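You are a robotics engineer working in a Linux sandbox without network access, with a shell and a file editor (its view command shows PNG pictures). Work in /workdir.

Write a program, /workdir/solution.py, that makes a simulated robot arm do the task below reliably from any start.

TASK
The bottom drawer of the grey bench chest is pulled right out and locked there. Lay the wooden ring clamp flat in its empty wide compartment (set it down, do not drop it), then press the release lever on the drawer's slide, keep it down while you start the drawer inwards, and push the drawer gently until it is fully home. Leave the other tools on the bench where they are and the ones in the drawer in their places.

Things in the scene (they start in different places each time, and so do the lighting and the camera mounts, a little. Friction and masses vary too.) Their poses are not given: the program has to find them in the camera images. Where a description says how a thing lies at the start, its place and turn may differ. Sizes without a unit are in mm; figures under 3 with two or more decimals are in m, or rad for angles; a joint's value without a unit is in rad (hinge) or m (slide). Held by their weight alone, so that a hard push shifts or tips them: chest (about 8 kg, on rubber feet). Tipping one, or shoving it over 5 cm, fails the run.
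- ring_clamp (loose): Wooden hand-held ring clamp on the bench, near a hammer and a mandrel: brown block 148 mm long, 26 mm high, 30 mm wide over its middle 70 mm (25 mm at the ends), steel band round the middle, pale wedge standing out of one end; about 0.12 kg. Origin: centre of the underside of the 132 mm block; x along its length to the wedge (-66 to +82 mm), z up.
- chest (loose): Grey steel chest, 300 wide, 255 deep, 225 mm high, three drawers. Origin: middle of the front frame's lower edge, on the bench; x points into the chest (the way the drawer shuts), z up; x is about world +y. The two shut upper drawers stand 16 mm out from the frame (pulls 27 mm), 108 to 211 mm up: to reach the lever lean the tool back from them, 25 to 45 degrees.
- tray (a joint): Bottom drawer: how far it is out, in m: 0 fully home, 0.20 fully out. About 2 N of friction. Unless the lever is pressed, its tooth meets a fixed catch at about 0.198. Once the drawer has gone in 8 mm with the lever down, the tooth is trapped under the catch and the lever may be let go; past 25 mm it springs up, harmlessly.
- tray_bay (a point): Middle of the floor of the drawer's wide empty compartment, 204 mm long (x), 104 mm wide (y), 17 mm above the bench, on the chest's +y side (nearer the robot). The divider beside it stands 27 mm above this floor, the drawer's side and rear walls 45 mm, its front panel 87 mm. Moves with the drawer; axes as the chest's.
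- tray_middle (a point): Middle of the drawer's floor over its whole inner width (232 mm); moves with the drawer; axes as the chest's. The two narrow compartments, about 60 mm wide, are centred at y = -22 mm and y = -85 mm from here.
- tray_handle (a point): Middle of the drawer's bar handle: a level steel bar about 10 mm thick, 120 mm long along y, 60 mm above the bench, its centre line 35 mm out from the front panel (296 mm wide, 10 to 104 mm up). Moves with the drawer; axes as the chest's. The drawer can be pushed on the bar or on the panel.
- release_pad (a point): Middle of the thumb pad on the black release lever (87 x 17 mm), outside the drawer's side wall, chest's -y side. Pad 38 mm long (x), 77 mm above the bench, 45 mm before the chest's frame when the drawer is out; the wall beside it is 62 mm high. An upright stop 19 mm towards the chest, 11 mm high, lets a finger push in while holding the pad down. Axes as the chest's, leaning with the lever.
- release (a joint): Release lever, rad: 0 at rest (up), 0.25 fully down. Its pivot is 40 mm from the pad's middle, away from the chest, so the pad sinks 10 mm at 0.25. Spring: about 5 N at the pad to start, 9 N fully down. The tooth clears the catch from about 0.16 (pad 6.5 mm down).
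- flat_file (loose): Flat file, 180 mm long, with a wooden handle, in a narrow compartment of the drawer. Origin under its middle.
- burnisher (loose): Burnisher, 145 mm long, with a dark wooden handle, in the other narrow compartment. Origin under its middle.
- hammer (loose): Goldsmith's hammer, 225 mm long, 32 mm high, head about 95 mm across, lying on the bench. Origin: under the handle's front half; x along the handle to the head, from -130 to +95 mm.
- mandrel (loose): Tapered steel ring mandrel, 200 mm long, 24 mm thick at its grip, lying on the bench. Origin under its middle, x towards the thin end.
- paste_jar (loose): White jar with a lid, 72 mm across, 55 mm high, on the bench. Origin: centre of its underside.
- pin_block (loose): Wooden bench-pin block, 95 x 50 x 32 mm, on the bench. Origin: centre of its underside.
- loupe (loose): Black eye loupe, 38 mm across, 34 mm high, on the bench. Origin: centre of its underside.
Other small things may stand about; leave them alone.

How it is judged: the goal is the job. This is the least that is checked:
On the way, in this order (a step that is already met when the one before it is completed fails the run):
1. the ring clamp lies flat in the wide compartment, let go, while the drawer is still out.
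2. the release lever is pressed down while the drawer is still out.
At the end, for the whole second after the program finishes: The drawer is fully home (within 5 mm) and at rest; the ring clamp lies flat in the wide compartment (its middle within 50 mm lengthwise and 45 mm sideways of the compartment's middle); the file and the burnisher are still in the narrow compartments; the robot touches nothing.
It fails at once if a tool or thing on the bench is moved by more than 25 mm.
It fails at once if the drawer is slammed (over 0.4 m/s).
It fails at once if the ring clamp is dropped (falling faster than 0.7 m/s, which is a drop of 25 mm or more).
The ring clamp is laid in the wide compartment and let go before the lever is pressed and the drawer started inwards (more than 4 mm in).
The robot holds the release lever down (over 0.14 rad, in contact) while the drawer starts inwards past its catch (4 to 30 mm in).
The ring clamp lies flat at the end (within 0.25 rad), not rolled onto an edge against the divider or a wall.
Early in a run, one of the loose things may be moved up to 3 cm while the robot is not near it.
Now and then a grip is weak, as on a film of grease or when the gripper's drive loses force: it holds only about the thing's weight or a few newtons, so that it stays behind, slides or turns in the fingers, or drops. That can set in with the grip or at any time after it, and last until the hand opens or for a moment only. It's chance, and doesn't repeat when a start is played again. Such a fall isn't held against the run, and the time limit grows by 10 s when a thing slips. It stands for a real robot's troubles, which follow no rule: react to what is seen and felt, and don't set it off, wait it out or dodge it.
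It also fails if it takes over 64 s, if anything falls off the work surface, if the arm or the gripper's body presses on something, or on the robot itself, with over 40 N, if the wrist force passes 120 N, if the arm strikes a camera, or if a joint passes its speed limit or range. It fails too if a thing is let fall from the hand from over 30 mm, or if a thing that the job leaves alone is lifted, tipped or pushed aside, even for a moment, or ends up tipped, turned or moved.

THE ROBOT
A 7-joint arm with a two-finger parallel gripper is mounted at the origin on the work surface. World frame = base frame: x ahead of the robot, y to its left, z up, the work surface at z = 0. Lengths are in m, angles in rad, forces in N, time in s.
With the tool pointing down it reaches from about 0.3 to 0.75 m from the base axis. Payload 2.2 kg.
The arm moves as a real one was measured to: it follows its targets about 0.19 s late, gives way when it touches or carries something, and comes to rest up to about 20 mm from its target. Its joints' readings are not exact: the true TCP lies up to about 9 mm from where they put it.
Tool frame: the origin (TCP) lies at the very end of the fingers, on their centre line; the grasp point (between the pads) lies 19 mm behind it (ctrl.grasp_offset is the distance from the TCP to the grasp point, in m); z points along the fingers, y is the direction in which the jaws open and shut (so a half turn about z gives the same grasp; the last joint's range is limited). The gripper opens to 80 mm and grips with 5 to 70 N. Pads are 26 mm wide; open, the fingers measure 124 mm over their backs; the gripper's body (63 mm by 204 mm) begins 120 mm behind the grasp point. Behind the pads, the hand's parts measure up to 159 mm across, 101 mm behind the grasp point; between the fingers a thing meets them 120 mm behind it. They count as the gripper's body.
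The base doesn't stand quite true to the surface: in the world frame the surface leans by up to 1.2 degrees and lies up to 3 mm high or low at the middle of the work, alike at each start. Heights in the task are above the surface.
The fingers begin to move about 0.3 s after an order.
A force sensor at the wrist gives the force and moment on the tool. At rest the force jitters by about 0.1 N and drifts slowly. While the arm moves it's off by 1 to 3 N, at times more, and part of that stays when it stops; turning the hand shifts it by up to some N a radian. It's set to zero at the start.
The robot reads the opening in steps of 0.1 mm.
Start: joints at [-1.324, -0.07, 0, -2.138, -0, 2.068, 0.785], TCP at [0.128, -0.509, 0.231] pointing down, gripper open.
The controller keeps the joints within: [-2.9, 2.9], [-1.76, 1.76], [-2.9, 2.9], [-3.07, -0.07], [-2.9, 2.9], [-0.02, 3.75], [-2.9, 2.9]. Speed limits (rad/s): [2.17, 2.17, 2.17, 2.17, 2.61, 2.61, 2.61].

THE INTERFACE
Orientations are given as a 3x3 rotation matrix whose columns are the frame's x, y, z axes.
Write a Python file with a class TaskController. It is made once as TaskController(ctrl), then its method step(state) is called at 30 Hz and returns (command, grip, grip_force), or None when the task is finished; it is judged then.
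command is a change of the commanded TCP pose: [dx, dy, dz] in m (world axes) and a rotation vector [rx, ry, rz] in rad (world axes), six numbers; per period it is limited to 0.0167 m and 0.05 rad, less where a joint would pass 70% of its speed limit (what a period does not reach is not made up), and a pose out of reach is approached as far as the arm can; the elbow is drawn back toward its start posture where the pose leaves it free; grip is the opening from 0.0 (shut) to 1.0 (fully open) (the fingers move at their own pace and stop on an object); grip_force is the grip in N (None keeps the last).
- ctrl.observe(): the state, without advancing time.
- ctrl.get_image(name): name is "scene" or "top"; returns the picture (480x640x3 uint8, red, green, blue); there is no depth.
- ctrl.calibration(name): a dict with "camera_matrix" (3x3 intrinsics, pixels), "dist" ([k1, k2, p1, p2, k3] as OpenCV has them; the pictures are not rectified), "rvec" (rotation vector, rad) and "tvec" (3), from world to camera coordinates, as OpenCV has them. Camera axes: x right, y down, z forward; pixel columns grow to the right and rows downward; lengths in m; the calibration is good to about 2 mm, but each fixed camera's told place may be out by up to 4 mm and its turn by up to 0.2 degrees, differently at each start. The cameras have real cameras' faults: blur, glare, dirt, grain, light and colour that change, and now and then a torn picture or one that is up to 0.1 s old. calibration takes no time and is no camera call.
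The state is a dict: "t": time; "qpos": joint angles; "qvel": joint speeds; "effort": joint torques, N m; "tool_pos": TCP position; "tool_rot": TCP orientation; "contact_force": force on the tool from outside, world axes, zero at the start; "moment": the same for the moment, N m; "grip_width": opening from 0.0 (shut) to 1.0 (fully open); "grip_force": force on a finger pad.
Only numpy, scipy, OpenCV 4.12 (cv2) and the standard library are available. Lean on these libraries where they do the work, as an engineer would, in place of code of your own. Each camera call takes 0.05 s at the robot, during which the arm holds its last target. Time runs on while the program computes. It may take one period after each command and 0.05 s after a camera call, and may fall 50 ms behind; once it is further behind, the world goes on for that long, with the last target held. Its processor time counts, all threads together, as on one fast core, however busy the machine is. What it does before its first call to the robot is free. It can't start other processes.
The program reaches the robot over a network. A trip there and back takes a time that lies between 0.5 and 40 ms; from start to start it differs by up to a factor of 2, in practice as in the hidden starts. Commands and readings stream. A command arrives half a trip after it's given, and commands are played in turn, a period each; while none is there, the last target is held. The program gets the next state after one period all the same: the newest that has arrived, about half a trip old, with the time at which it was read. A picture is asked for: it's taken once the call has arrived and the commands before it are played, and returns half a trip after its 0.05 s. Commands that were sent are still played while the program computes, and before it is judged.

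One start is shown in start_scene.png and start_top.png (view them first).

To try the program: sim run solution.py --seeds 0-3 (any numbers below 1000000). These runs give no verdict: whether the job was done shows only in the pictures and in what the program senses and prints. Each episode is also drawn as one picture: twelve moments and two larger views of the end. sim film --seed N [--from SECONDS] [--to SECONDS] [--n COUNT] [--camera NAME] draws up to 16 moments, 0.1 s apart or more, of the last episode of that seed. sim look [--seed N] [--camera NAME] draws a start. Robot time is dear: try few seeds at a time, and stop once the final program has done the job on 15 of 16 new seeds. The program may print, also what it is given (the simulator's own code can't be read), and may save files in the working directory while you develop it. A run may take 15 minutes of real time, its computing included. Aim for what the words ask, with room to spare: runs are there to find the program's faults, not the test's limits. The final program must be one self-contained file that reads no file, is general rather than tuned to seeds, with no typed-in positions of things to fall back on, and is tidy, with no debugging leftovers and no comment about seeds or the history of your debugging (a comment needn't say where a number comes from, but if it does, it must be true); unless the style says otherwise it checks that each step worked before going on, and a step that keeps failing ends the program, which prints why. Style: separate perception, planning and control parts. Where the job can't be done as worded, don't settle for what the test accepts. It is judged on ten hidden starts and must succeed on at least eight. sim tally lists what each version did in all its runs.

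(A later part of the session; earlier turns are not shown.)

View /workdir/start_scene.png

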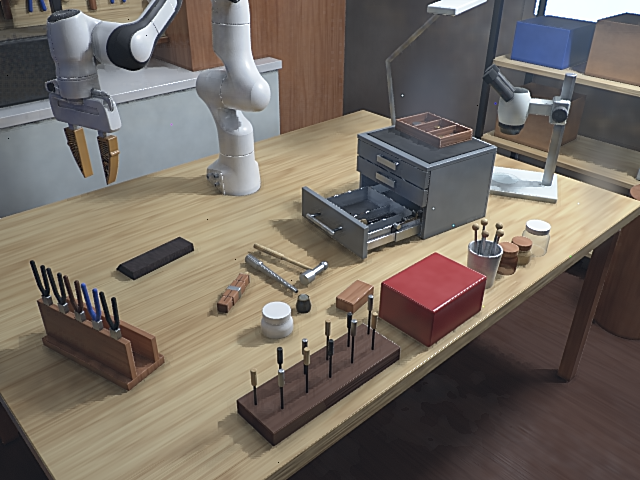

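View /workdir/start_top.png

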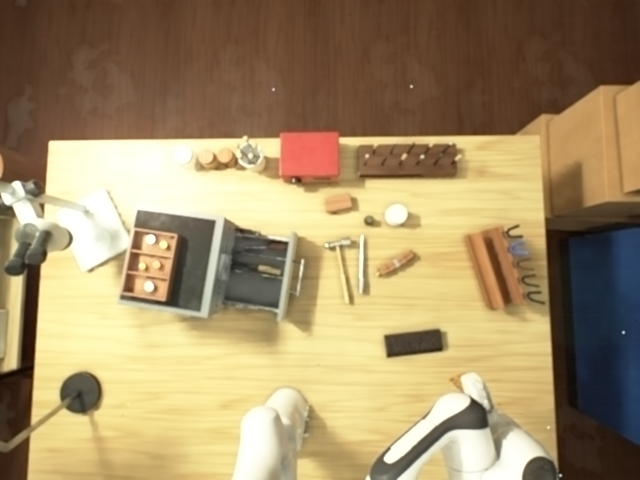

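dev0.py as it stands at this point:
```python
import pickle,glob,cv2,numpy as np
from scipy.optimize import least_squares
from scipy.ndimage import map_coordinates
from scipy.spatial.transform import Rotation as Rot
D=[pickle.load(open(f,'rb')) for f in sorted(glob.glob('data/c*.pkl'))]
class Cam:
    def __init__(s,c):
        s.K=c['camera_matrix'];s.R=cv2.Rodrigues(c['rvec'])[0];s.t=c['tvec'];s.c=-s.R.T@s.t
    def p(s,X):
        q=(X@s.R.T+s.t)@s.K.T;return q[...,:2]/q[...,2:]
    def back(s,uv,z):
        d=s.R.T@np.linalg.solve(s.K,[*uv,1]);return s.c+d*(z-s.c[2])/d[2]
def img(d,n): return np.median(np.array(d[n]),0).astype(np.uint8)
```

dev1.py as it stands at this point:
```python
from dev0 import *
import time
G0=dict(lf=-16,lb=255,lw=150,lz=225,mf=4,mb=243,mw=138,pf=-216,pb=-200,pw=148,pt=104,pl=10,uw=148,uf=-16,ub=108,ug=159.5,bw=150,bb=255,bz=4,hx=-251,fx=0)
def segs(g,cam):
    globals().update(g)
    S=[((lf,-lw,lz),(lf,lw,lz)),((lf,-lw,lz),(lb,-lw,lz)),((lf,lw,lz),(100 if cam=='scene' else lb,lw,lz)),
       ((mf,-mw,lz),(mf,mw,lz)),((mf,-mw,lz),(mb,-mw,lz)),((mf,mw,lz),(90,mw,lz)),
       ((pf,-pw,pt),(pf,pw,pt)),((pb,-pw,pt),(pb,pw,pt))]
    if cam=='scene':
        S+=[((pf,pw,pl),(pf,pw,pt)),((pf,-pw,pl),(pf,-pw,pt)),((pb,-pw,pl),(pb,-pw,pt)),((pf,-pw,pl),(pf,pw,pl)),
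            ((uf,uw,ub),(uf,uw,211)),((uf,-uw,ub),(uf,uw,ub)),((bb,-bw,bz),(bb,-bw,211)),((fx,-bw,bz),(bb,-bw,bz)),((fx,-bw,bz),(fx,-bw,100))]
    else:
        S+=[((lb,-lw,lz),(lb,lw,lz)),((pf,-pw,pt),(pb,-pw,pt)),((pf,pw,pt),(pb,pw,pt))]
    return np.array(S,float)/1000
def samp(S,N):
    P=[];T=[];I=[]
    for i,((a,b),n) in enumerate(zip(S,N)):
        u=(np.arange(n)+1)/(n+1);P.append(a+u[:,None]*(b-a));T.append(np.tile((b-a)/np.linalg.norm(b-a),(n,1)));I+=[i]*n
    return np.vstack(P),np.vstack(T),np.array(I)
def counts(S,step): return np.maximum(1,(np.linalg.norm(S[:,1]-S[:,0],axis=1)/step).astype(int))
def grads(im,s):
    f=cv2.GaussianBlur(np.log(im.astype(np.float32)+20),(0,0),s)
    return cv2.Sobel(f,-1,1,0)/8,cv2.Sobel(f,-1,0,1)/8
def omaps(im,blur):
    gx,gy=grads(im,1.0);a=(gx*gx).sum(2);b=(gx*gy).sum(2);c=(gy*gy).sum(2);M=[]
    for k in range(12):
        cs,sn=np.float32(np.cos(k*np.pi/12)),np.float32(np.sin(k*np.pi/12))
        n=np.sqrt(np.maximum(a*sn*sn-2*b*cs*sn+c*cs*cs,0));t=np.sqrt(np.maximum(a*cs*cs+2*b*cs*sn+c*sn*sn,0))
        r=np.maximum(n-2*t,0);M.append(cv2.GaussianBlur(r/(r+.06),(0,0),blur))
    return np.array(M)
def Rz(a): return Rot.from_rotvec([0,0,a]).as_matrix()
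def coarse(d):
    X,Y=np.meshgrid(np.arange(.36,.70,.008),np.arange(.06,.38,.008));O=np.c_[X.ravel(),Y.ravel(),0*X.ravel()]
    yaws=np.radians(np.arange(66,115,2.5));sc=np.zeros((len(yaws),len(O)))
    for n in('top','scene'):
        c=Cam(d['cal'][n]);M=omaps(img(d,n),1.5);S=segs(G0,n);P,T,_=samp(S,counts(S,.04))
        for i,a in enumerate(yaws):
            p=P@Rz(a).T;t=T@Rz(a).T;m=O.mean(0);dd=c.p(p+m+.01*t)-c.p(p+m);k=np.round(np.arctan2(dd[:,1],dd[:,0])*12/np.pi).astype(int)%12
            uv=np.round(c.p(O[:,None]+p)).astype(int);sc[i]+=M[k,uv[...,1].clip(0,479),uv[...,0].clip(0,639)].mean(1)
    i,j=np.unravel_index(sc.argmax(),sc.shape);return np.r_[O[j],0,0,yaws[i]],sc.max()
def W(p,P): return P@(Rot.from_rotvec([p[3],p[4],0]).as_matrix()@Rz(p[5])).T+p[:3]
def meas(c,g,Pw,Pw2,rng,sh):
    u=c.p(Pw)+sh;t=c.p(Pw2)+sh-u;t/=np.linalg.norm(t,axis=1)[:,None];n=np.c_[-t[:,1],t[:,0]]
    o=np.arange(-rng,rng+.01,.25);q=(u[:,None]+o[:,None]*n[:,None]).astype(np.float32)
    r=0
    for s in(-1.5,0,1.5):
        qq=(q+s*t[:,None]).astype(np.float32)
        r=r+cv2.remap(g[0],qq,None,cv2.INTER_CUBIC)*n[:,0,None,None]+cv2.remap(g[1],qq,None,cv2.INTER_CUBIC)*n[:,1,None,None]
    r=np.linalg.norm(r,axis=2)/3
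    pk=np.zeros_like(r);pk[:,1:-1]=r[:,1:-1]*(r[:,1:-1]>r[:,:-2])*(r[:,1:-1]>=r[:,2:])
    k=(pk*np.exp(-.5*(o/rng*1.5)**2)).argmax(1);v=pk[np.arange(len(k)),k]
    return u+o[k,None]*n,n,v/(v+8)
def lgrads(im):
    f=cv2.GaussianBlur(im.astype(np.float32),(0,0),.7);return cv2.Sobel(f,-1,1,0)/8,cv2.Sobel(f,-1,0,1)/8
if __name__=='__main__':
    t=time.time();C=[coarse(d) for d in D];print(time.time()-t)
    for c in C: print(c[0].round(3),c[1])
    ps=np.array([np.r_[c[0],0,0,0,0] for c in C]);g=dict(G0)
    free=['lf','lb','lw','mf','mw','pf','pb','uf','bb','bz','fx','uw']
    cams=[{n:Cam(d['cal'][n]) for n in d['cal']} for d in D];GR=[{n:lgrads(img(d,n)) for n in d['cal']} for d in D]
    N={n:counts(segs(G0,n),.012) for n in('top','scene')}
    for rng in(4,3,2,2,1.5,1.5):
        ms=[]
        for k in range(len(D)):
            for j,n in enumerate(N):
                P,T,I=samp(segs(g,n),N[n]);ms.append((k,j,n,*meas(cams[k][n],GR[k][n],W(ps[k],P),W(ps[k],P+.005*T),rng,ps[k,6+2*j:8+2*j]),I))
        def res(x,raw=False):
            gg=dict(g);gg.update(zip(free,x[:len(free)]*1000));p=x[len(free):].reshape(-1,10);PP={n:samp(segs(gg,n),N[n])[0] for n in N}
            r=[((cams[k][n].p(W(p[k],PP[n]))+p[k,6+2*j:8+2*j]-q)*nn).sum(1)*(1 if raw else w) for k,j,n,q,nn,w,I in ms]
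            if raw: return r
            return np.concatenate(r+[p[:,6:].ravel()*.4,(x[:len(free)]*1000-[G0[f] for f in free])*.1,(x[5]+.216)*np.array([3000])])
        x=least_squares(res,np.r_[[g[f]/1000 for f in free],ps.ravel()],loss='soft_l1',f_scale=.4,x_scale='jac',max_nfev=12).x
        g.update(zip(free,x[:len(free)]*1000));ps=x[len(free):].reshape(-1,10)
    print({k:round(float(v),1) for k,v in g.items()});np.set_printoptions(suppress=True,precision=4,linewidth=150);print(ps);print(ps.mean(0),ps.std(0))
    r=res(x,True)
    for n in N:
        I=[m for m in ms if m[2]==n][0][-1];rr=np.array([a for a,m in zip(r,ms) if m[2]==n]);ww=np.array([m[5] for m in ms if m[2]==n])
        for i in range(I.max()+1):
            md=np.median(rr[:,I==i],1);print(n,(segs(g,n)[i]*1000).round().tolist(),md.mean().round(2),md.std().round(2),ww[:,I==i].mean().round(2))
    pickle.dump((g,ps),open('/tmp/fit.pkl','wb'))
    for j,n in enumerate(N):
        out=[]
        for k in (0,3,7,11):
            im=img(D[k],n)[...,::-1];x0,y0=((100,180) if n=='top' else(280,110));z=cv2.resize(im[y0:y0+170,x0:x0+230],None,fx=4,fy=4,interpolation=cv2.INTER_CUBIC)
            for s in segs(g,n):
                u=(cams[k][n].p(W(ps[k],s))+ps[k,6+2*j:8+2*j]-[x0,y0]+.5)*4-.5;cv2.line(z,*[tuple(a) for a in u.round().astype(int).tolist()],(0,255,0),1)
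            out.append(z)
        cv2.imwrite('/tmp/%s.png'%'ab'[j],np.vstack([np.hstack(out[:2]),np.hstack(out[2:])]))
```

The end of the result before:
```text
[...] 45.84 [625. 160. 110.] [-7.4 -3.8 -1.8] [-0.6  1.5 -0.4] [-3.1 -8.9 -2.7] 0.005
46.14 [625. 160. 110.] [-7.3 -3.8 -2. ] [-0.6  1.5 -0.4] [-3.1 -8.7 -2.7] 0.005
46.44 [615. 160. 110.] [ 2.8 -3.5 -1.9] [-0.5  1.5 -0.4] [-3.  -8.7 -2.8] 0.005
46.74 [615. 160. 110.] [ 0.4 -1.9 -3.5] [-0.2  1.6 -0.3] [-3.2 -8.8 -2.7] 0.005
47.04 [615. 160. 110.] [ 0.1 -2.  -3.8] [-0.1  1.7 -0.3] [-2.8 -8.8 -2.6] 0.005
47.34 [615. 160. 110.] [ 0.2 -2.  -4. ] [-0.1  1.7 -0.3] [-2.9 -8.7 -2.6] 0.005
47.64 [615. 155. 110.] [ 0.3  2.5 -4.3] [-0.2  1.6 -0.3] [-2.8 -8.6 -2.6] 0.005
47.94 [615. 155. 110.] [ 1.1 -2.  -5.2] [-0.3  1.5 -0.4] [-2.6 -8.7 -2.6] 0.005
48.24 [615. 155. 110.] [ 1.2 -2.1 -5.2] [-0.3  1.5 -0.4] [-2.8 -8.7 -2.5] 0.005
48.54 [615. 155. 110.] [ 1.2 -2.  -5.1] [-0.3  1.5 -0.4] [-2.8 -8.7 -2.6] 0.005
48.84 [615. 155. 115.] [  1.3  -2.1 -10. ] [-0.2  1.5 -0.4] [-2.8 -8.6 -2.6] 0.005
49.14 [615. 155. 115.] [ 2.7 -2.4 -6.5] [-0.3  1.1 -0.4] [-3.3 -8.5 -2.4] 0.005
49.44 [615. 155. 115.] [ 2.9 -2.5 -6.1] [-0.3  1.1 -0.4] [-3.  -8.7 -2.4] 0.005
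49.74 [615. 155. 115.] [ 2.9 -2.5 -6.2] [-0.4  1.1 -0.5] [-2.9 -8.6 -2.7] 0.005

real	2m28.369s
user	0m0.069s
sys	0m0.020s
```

```bash
cd /workdir; python3 - <<'E'
from dev0 import *
d=pickle.load(open('data/probe.pkl','rb'))
for n,nm in(('scene','a'),('top','b')):
  c=Cam(d['cal'][n]);out=[]
  for s in d['shots']:
    p=s['st']['tool_pos'];R=s['st']['tool_rot'];u=c.p(p-.05*R[:,2]).round().astype(int);im=np.pad(img(s,n)[...,::-1],((60,60),(60,60),(0,0)))
    z=cv2.resize(im[u[1]:u[1]+120,u[0]:u[0]+120],None,fx=5,fy=5,interpolation=cv2.INTER_CUBIC)
    for q in([0,0,0],[0,0,-.05],[0,0,-.1],[.013,0,0],[-.013,0,0]):
        v=(c.p(p+R@q)-u+60+.5)*5-.5;cv2.circle(z,tuple(v.round().astype(int).tolist()),2,(255,0,0),-1)
    out.append(z)
  cv2.imwrite('/tmp/%s.png'%nm,np.vstack([np.hstack(out[i:i+3]) for i in(0,3,6)]))
E
```

View /tmp/a.png

View /tmp/b.png

View /workdir/pics/film_13_0.png

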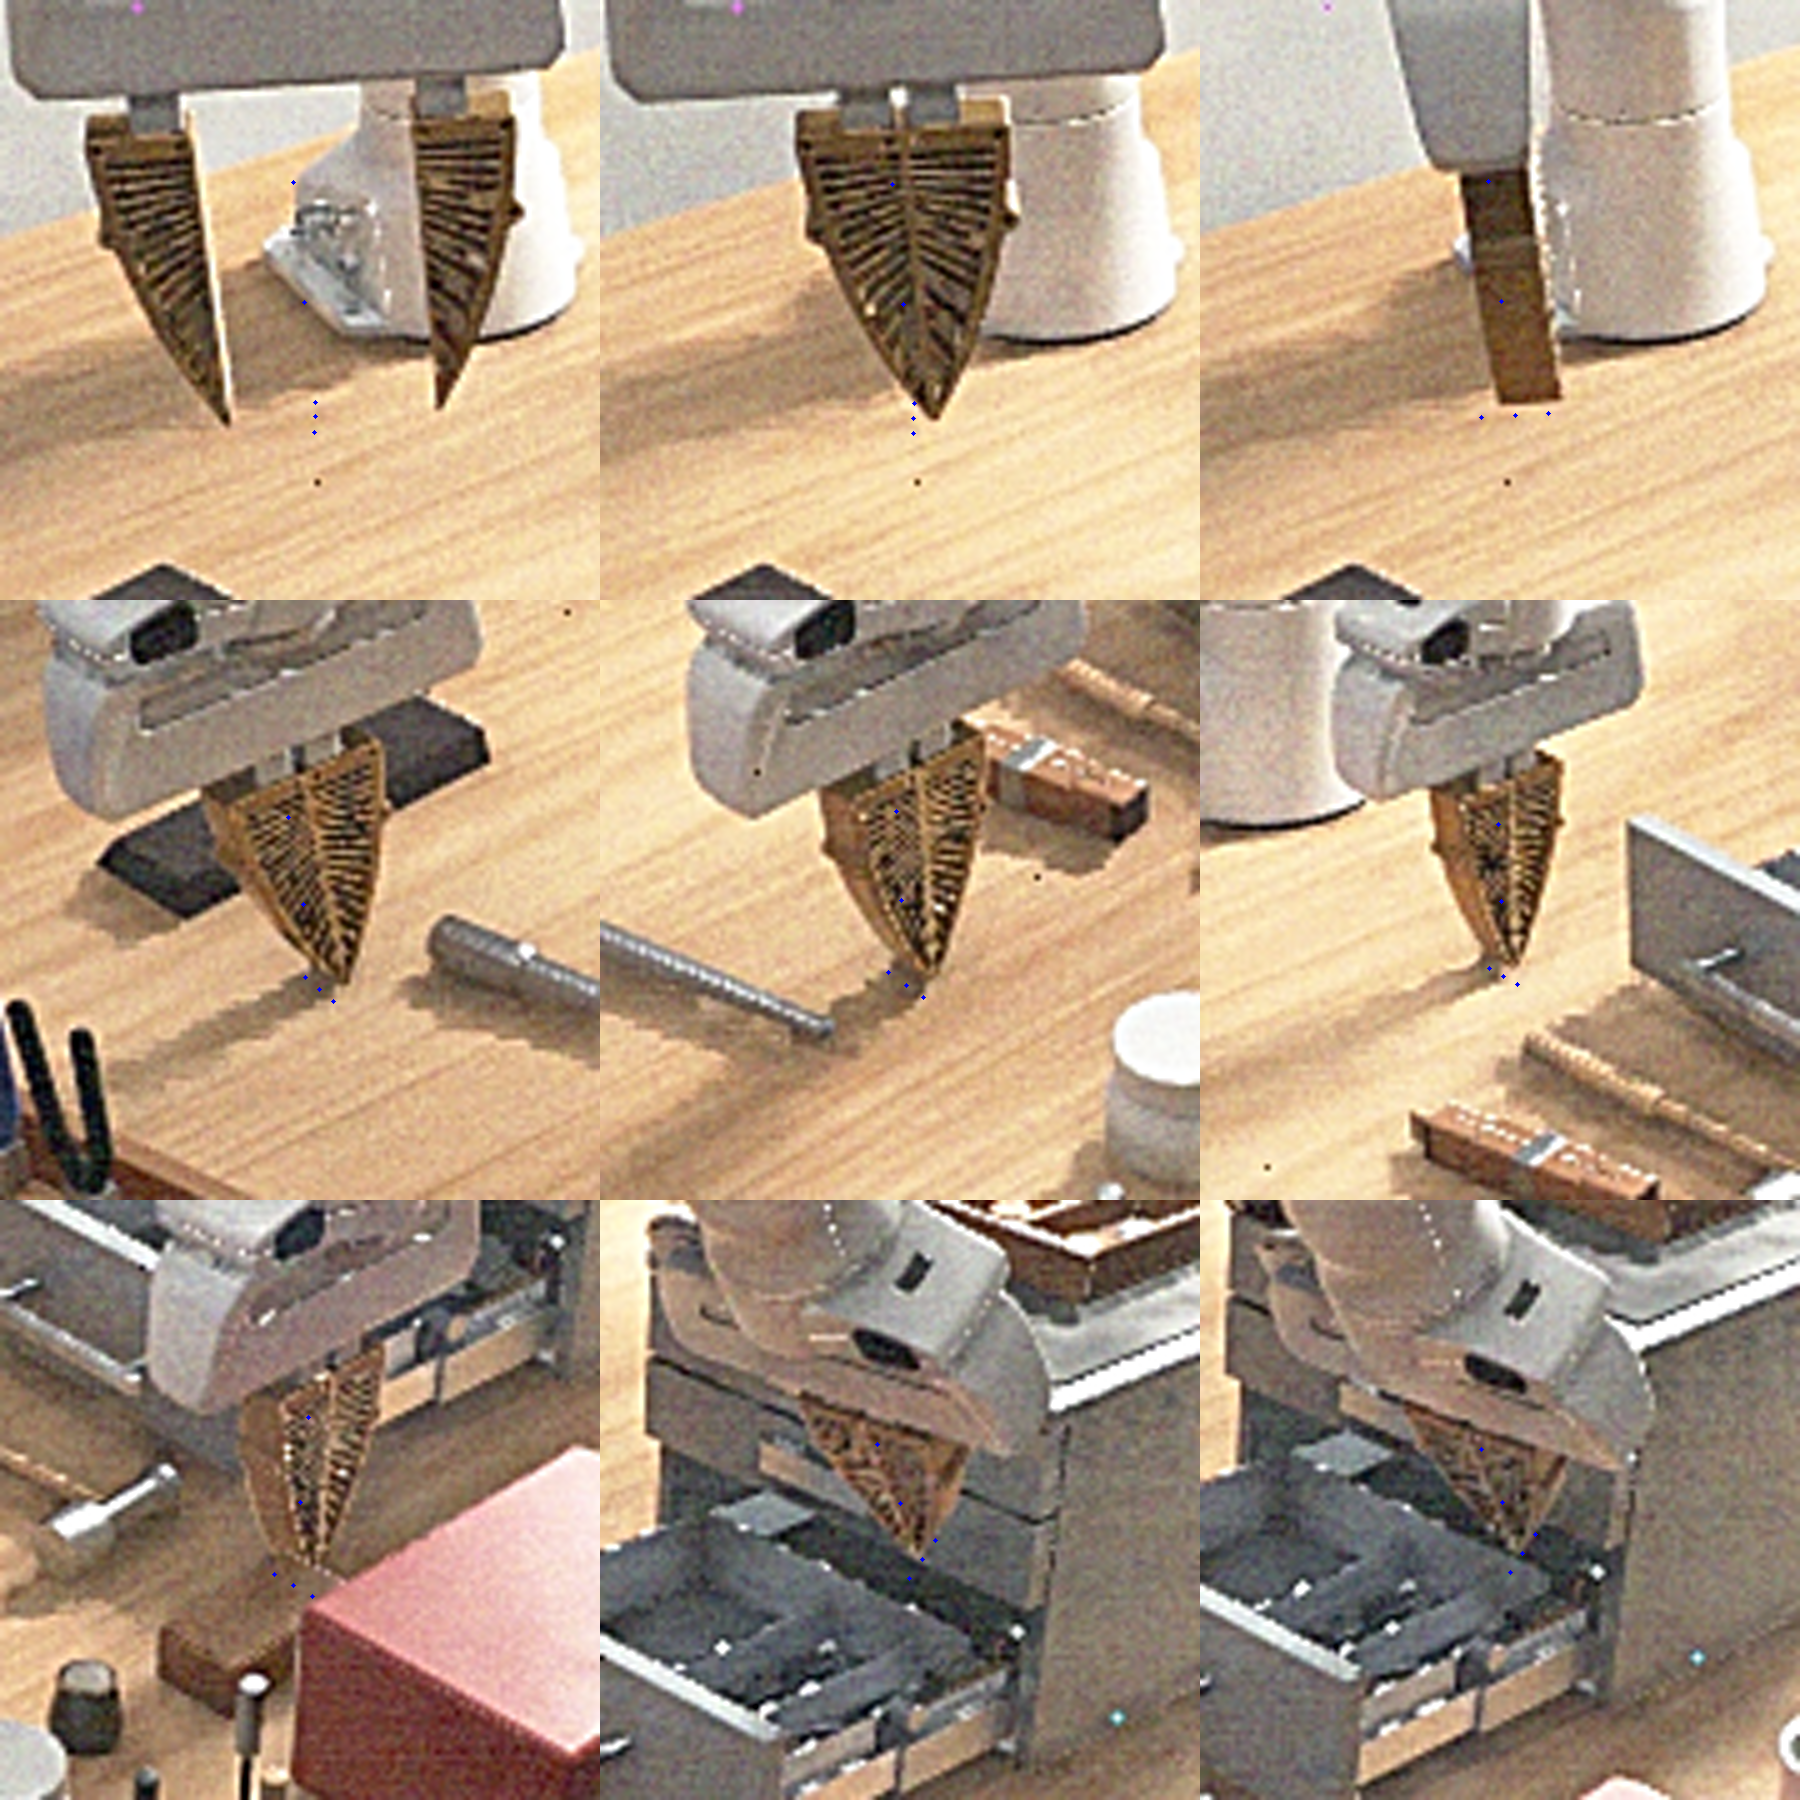

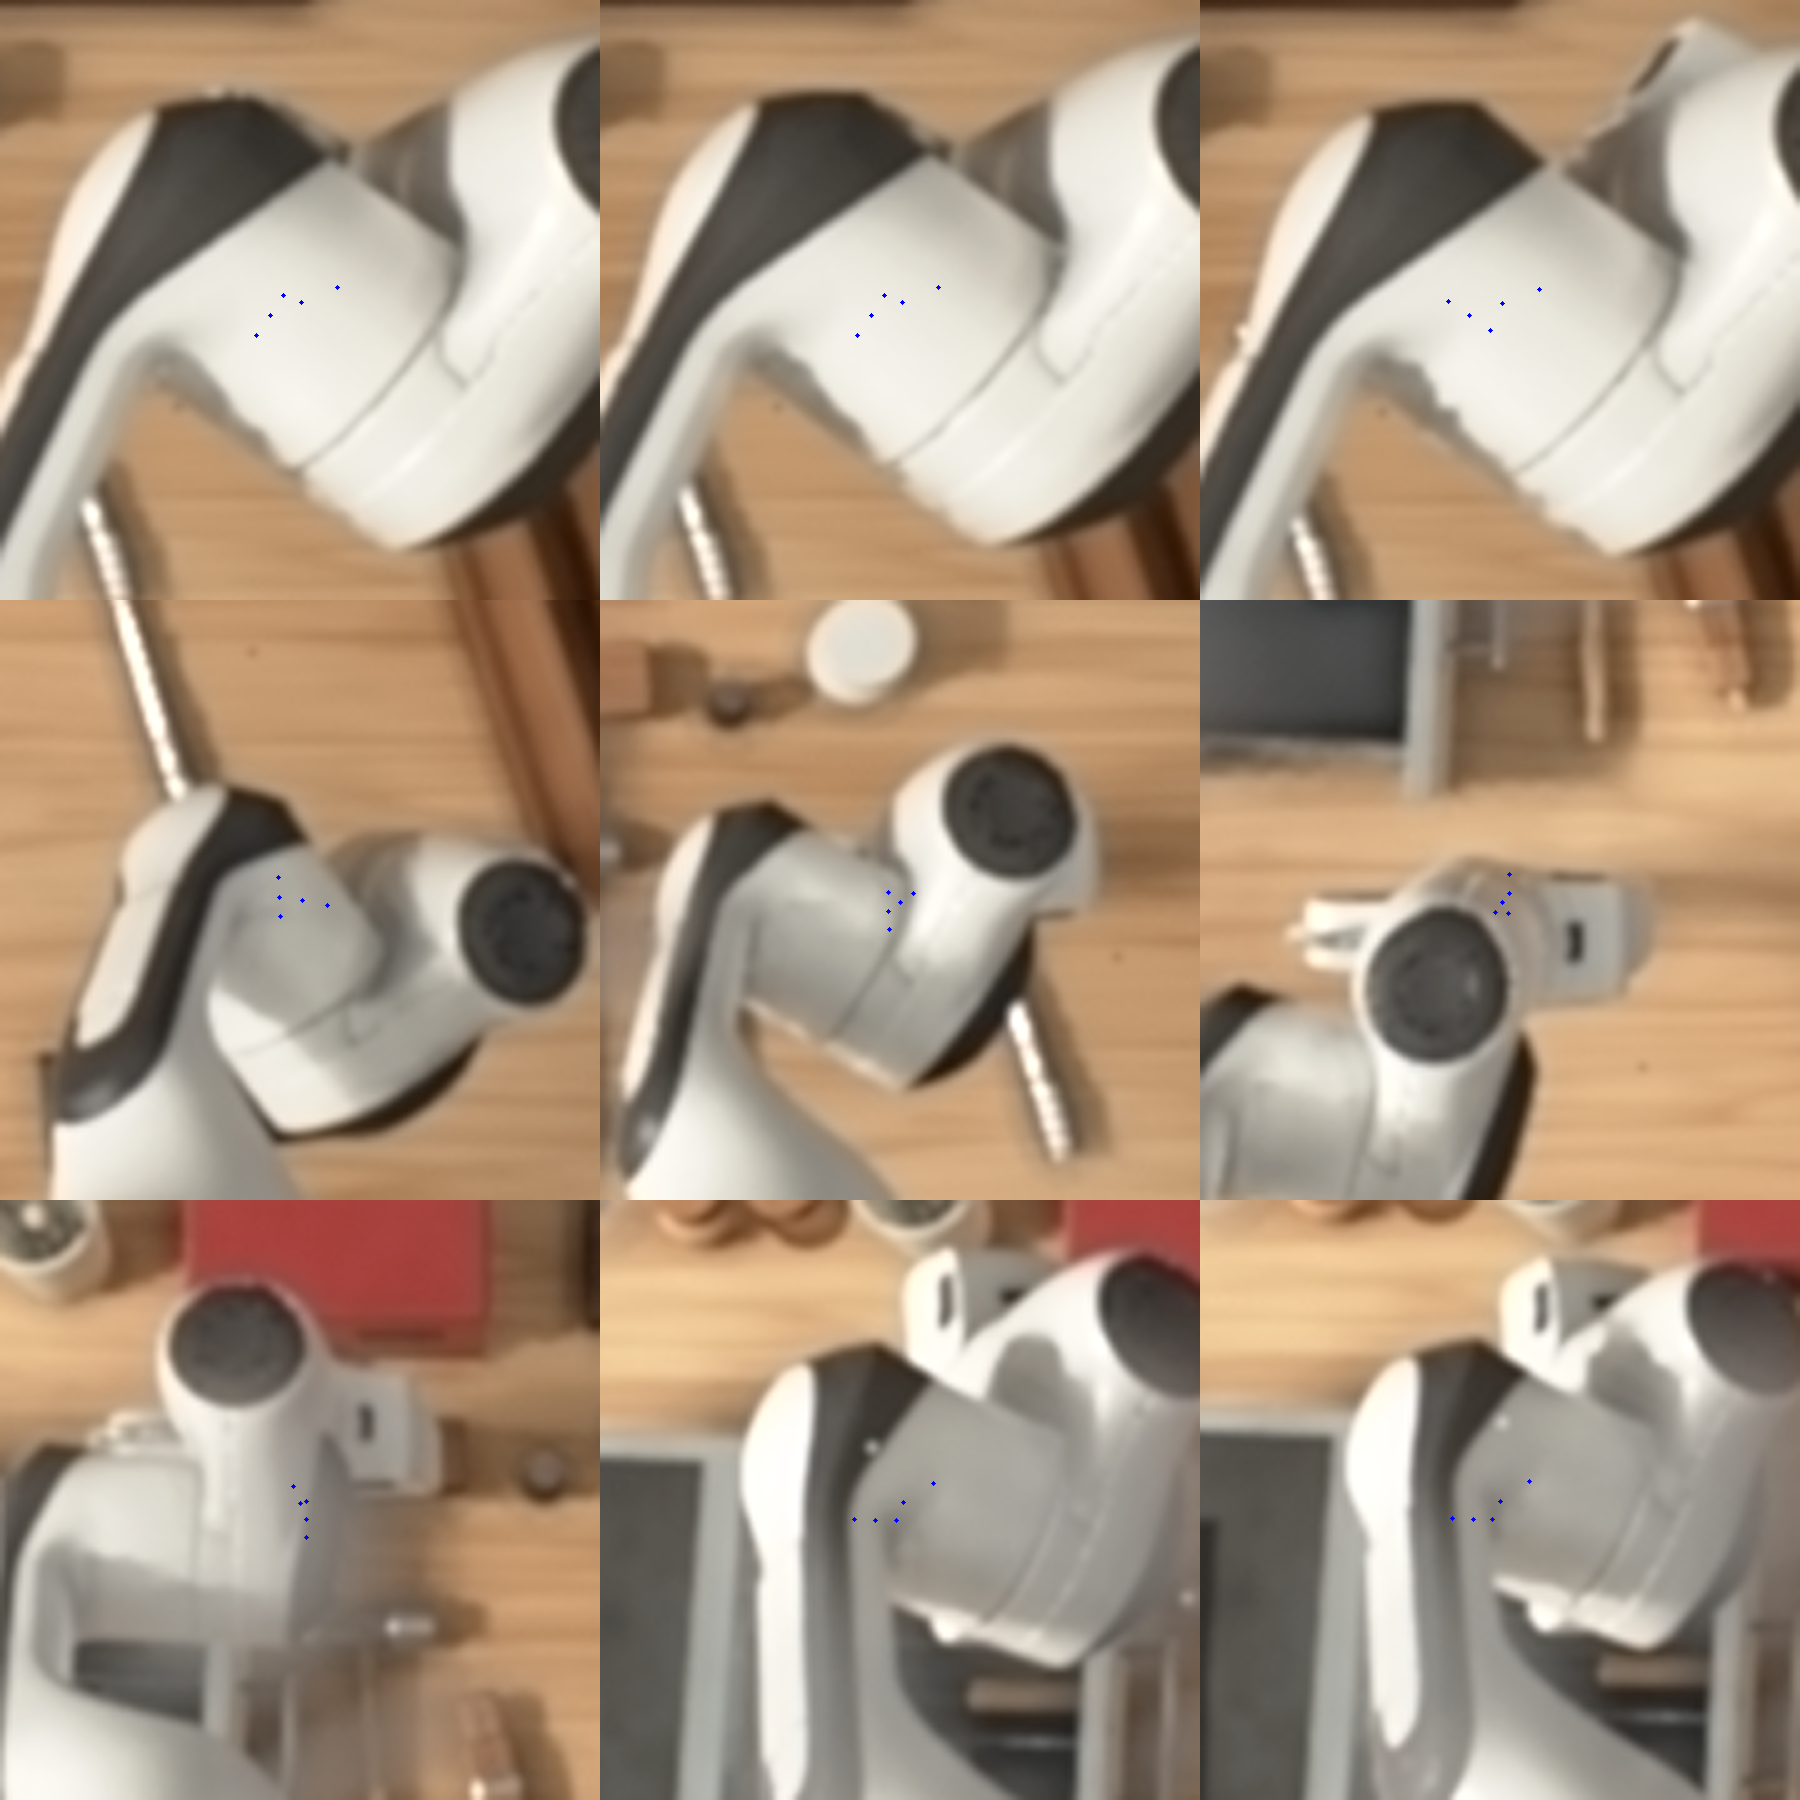

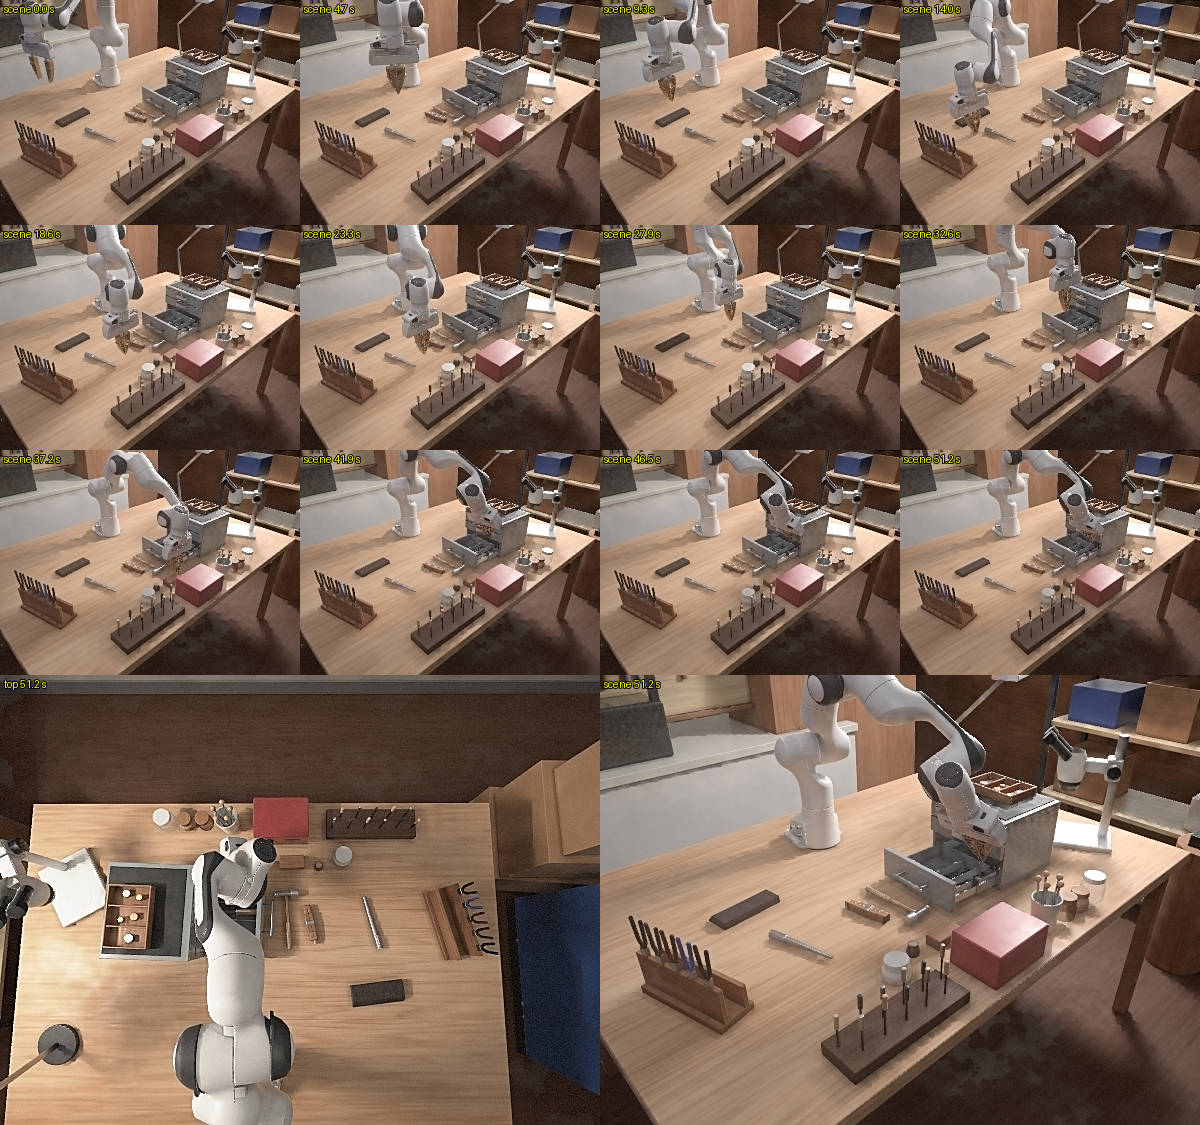

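```bash
cd /workdir; python3 - <<'E'
from dev1 import *
g,ps=pickle.load(open('/tmp/fit.pkl','rb'))
X,Y=np.meshgrid(np.arange(-270,40,.25),np.arange(-170,170,.25))
acc=0
for d,p in zip(D,ps):
    c=Cam(d['cal']['top']);uv=(c.p(W(p,np.dstack([X,Y,0*X+75])/1000))+p[6:8]).astype(np.float32)
    a=cv2.remap(img(d,'top')[...,::-1].astype(np.float32),uv,None,cv2.INTER_CUBIC);acc=acc+a/a.mean()
acc=(255*np.clip(acc/12/2,0,1)**.7).astype(np.uint8)
for y in range(-160,161,10): cv2.putText(acc,'-%d'%y if 0 else str(y),(1130,(y+170)*4+4),0,.4,(0,255,0));cv2.line(acc,(1090,(y+170)*4),(1125,(y+170)*4),(0,255,0))
for x in range(-260,21,20): cv2.putText(acc,str(x),((x+270)*4-10,30),0,.4,(0,0,255));cv2.line(acc,((x+270)*4,35),((x+270)*4,60),(0,0,255))
cv2.imwrite('/tmp/a.png',acc)
print([(y,int(acc[(y+170)*4,850:950].mean())) for y in range(-150,-100,2)])
T=[(385,203),(358,207),(405,212),(378,157),(385,153),(318,222),(312,153),(465,235),(378,212),(340,168),(458,186),(468,235)]
S=[(215,258),(230,237),(190,255),(268,255),(250,283),(272,220),(327,250),(118,272),(220,255),(283,258),(120,298),(105,278)]
out=[]
for d,t,s in zip(D,T,S):
    u=(int(t[0]/1.5+90),int(t[1]/1.5+130));v=(int(s[0]/1.5+140),int(s[1]/1.5+100))
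    out.append(np.hstack([cv2.resize(img(d,n)[w[1]-37:w[1]+38,w[0]-37:w[0]+38,::-1],None,fx=4,fy=4,interpolation=cv2.INTER_CUBIC) for n,w in(('top',u),('scene',v))]))
cv2.imwrite('/tmp/b.png',np.vstack([np.hstack(out[i:i+3]) for i in range(0,12,3)]))
E
```

View /tmp/a.png

View /tmp/b.png

```text
[(-150, 187), (-148, 185), (-146, 184), (-144, 182), (-142, 180), (-140, 173), (-138, 160), (-136, 142), (-134, 125), (-132, 112), (-130, 108), (-128, 107), (-126, 108), (-124, 108), (-122, 108), (-120, 111), (-118, 116), (-116, 125), (-114, 132), (-112, 136), (-110, 134), (-108, 128), (-106, 119), (-104, 111), (-102, 105)]
```

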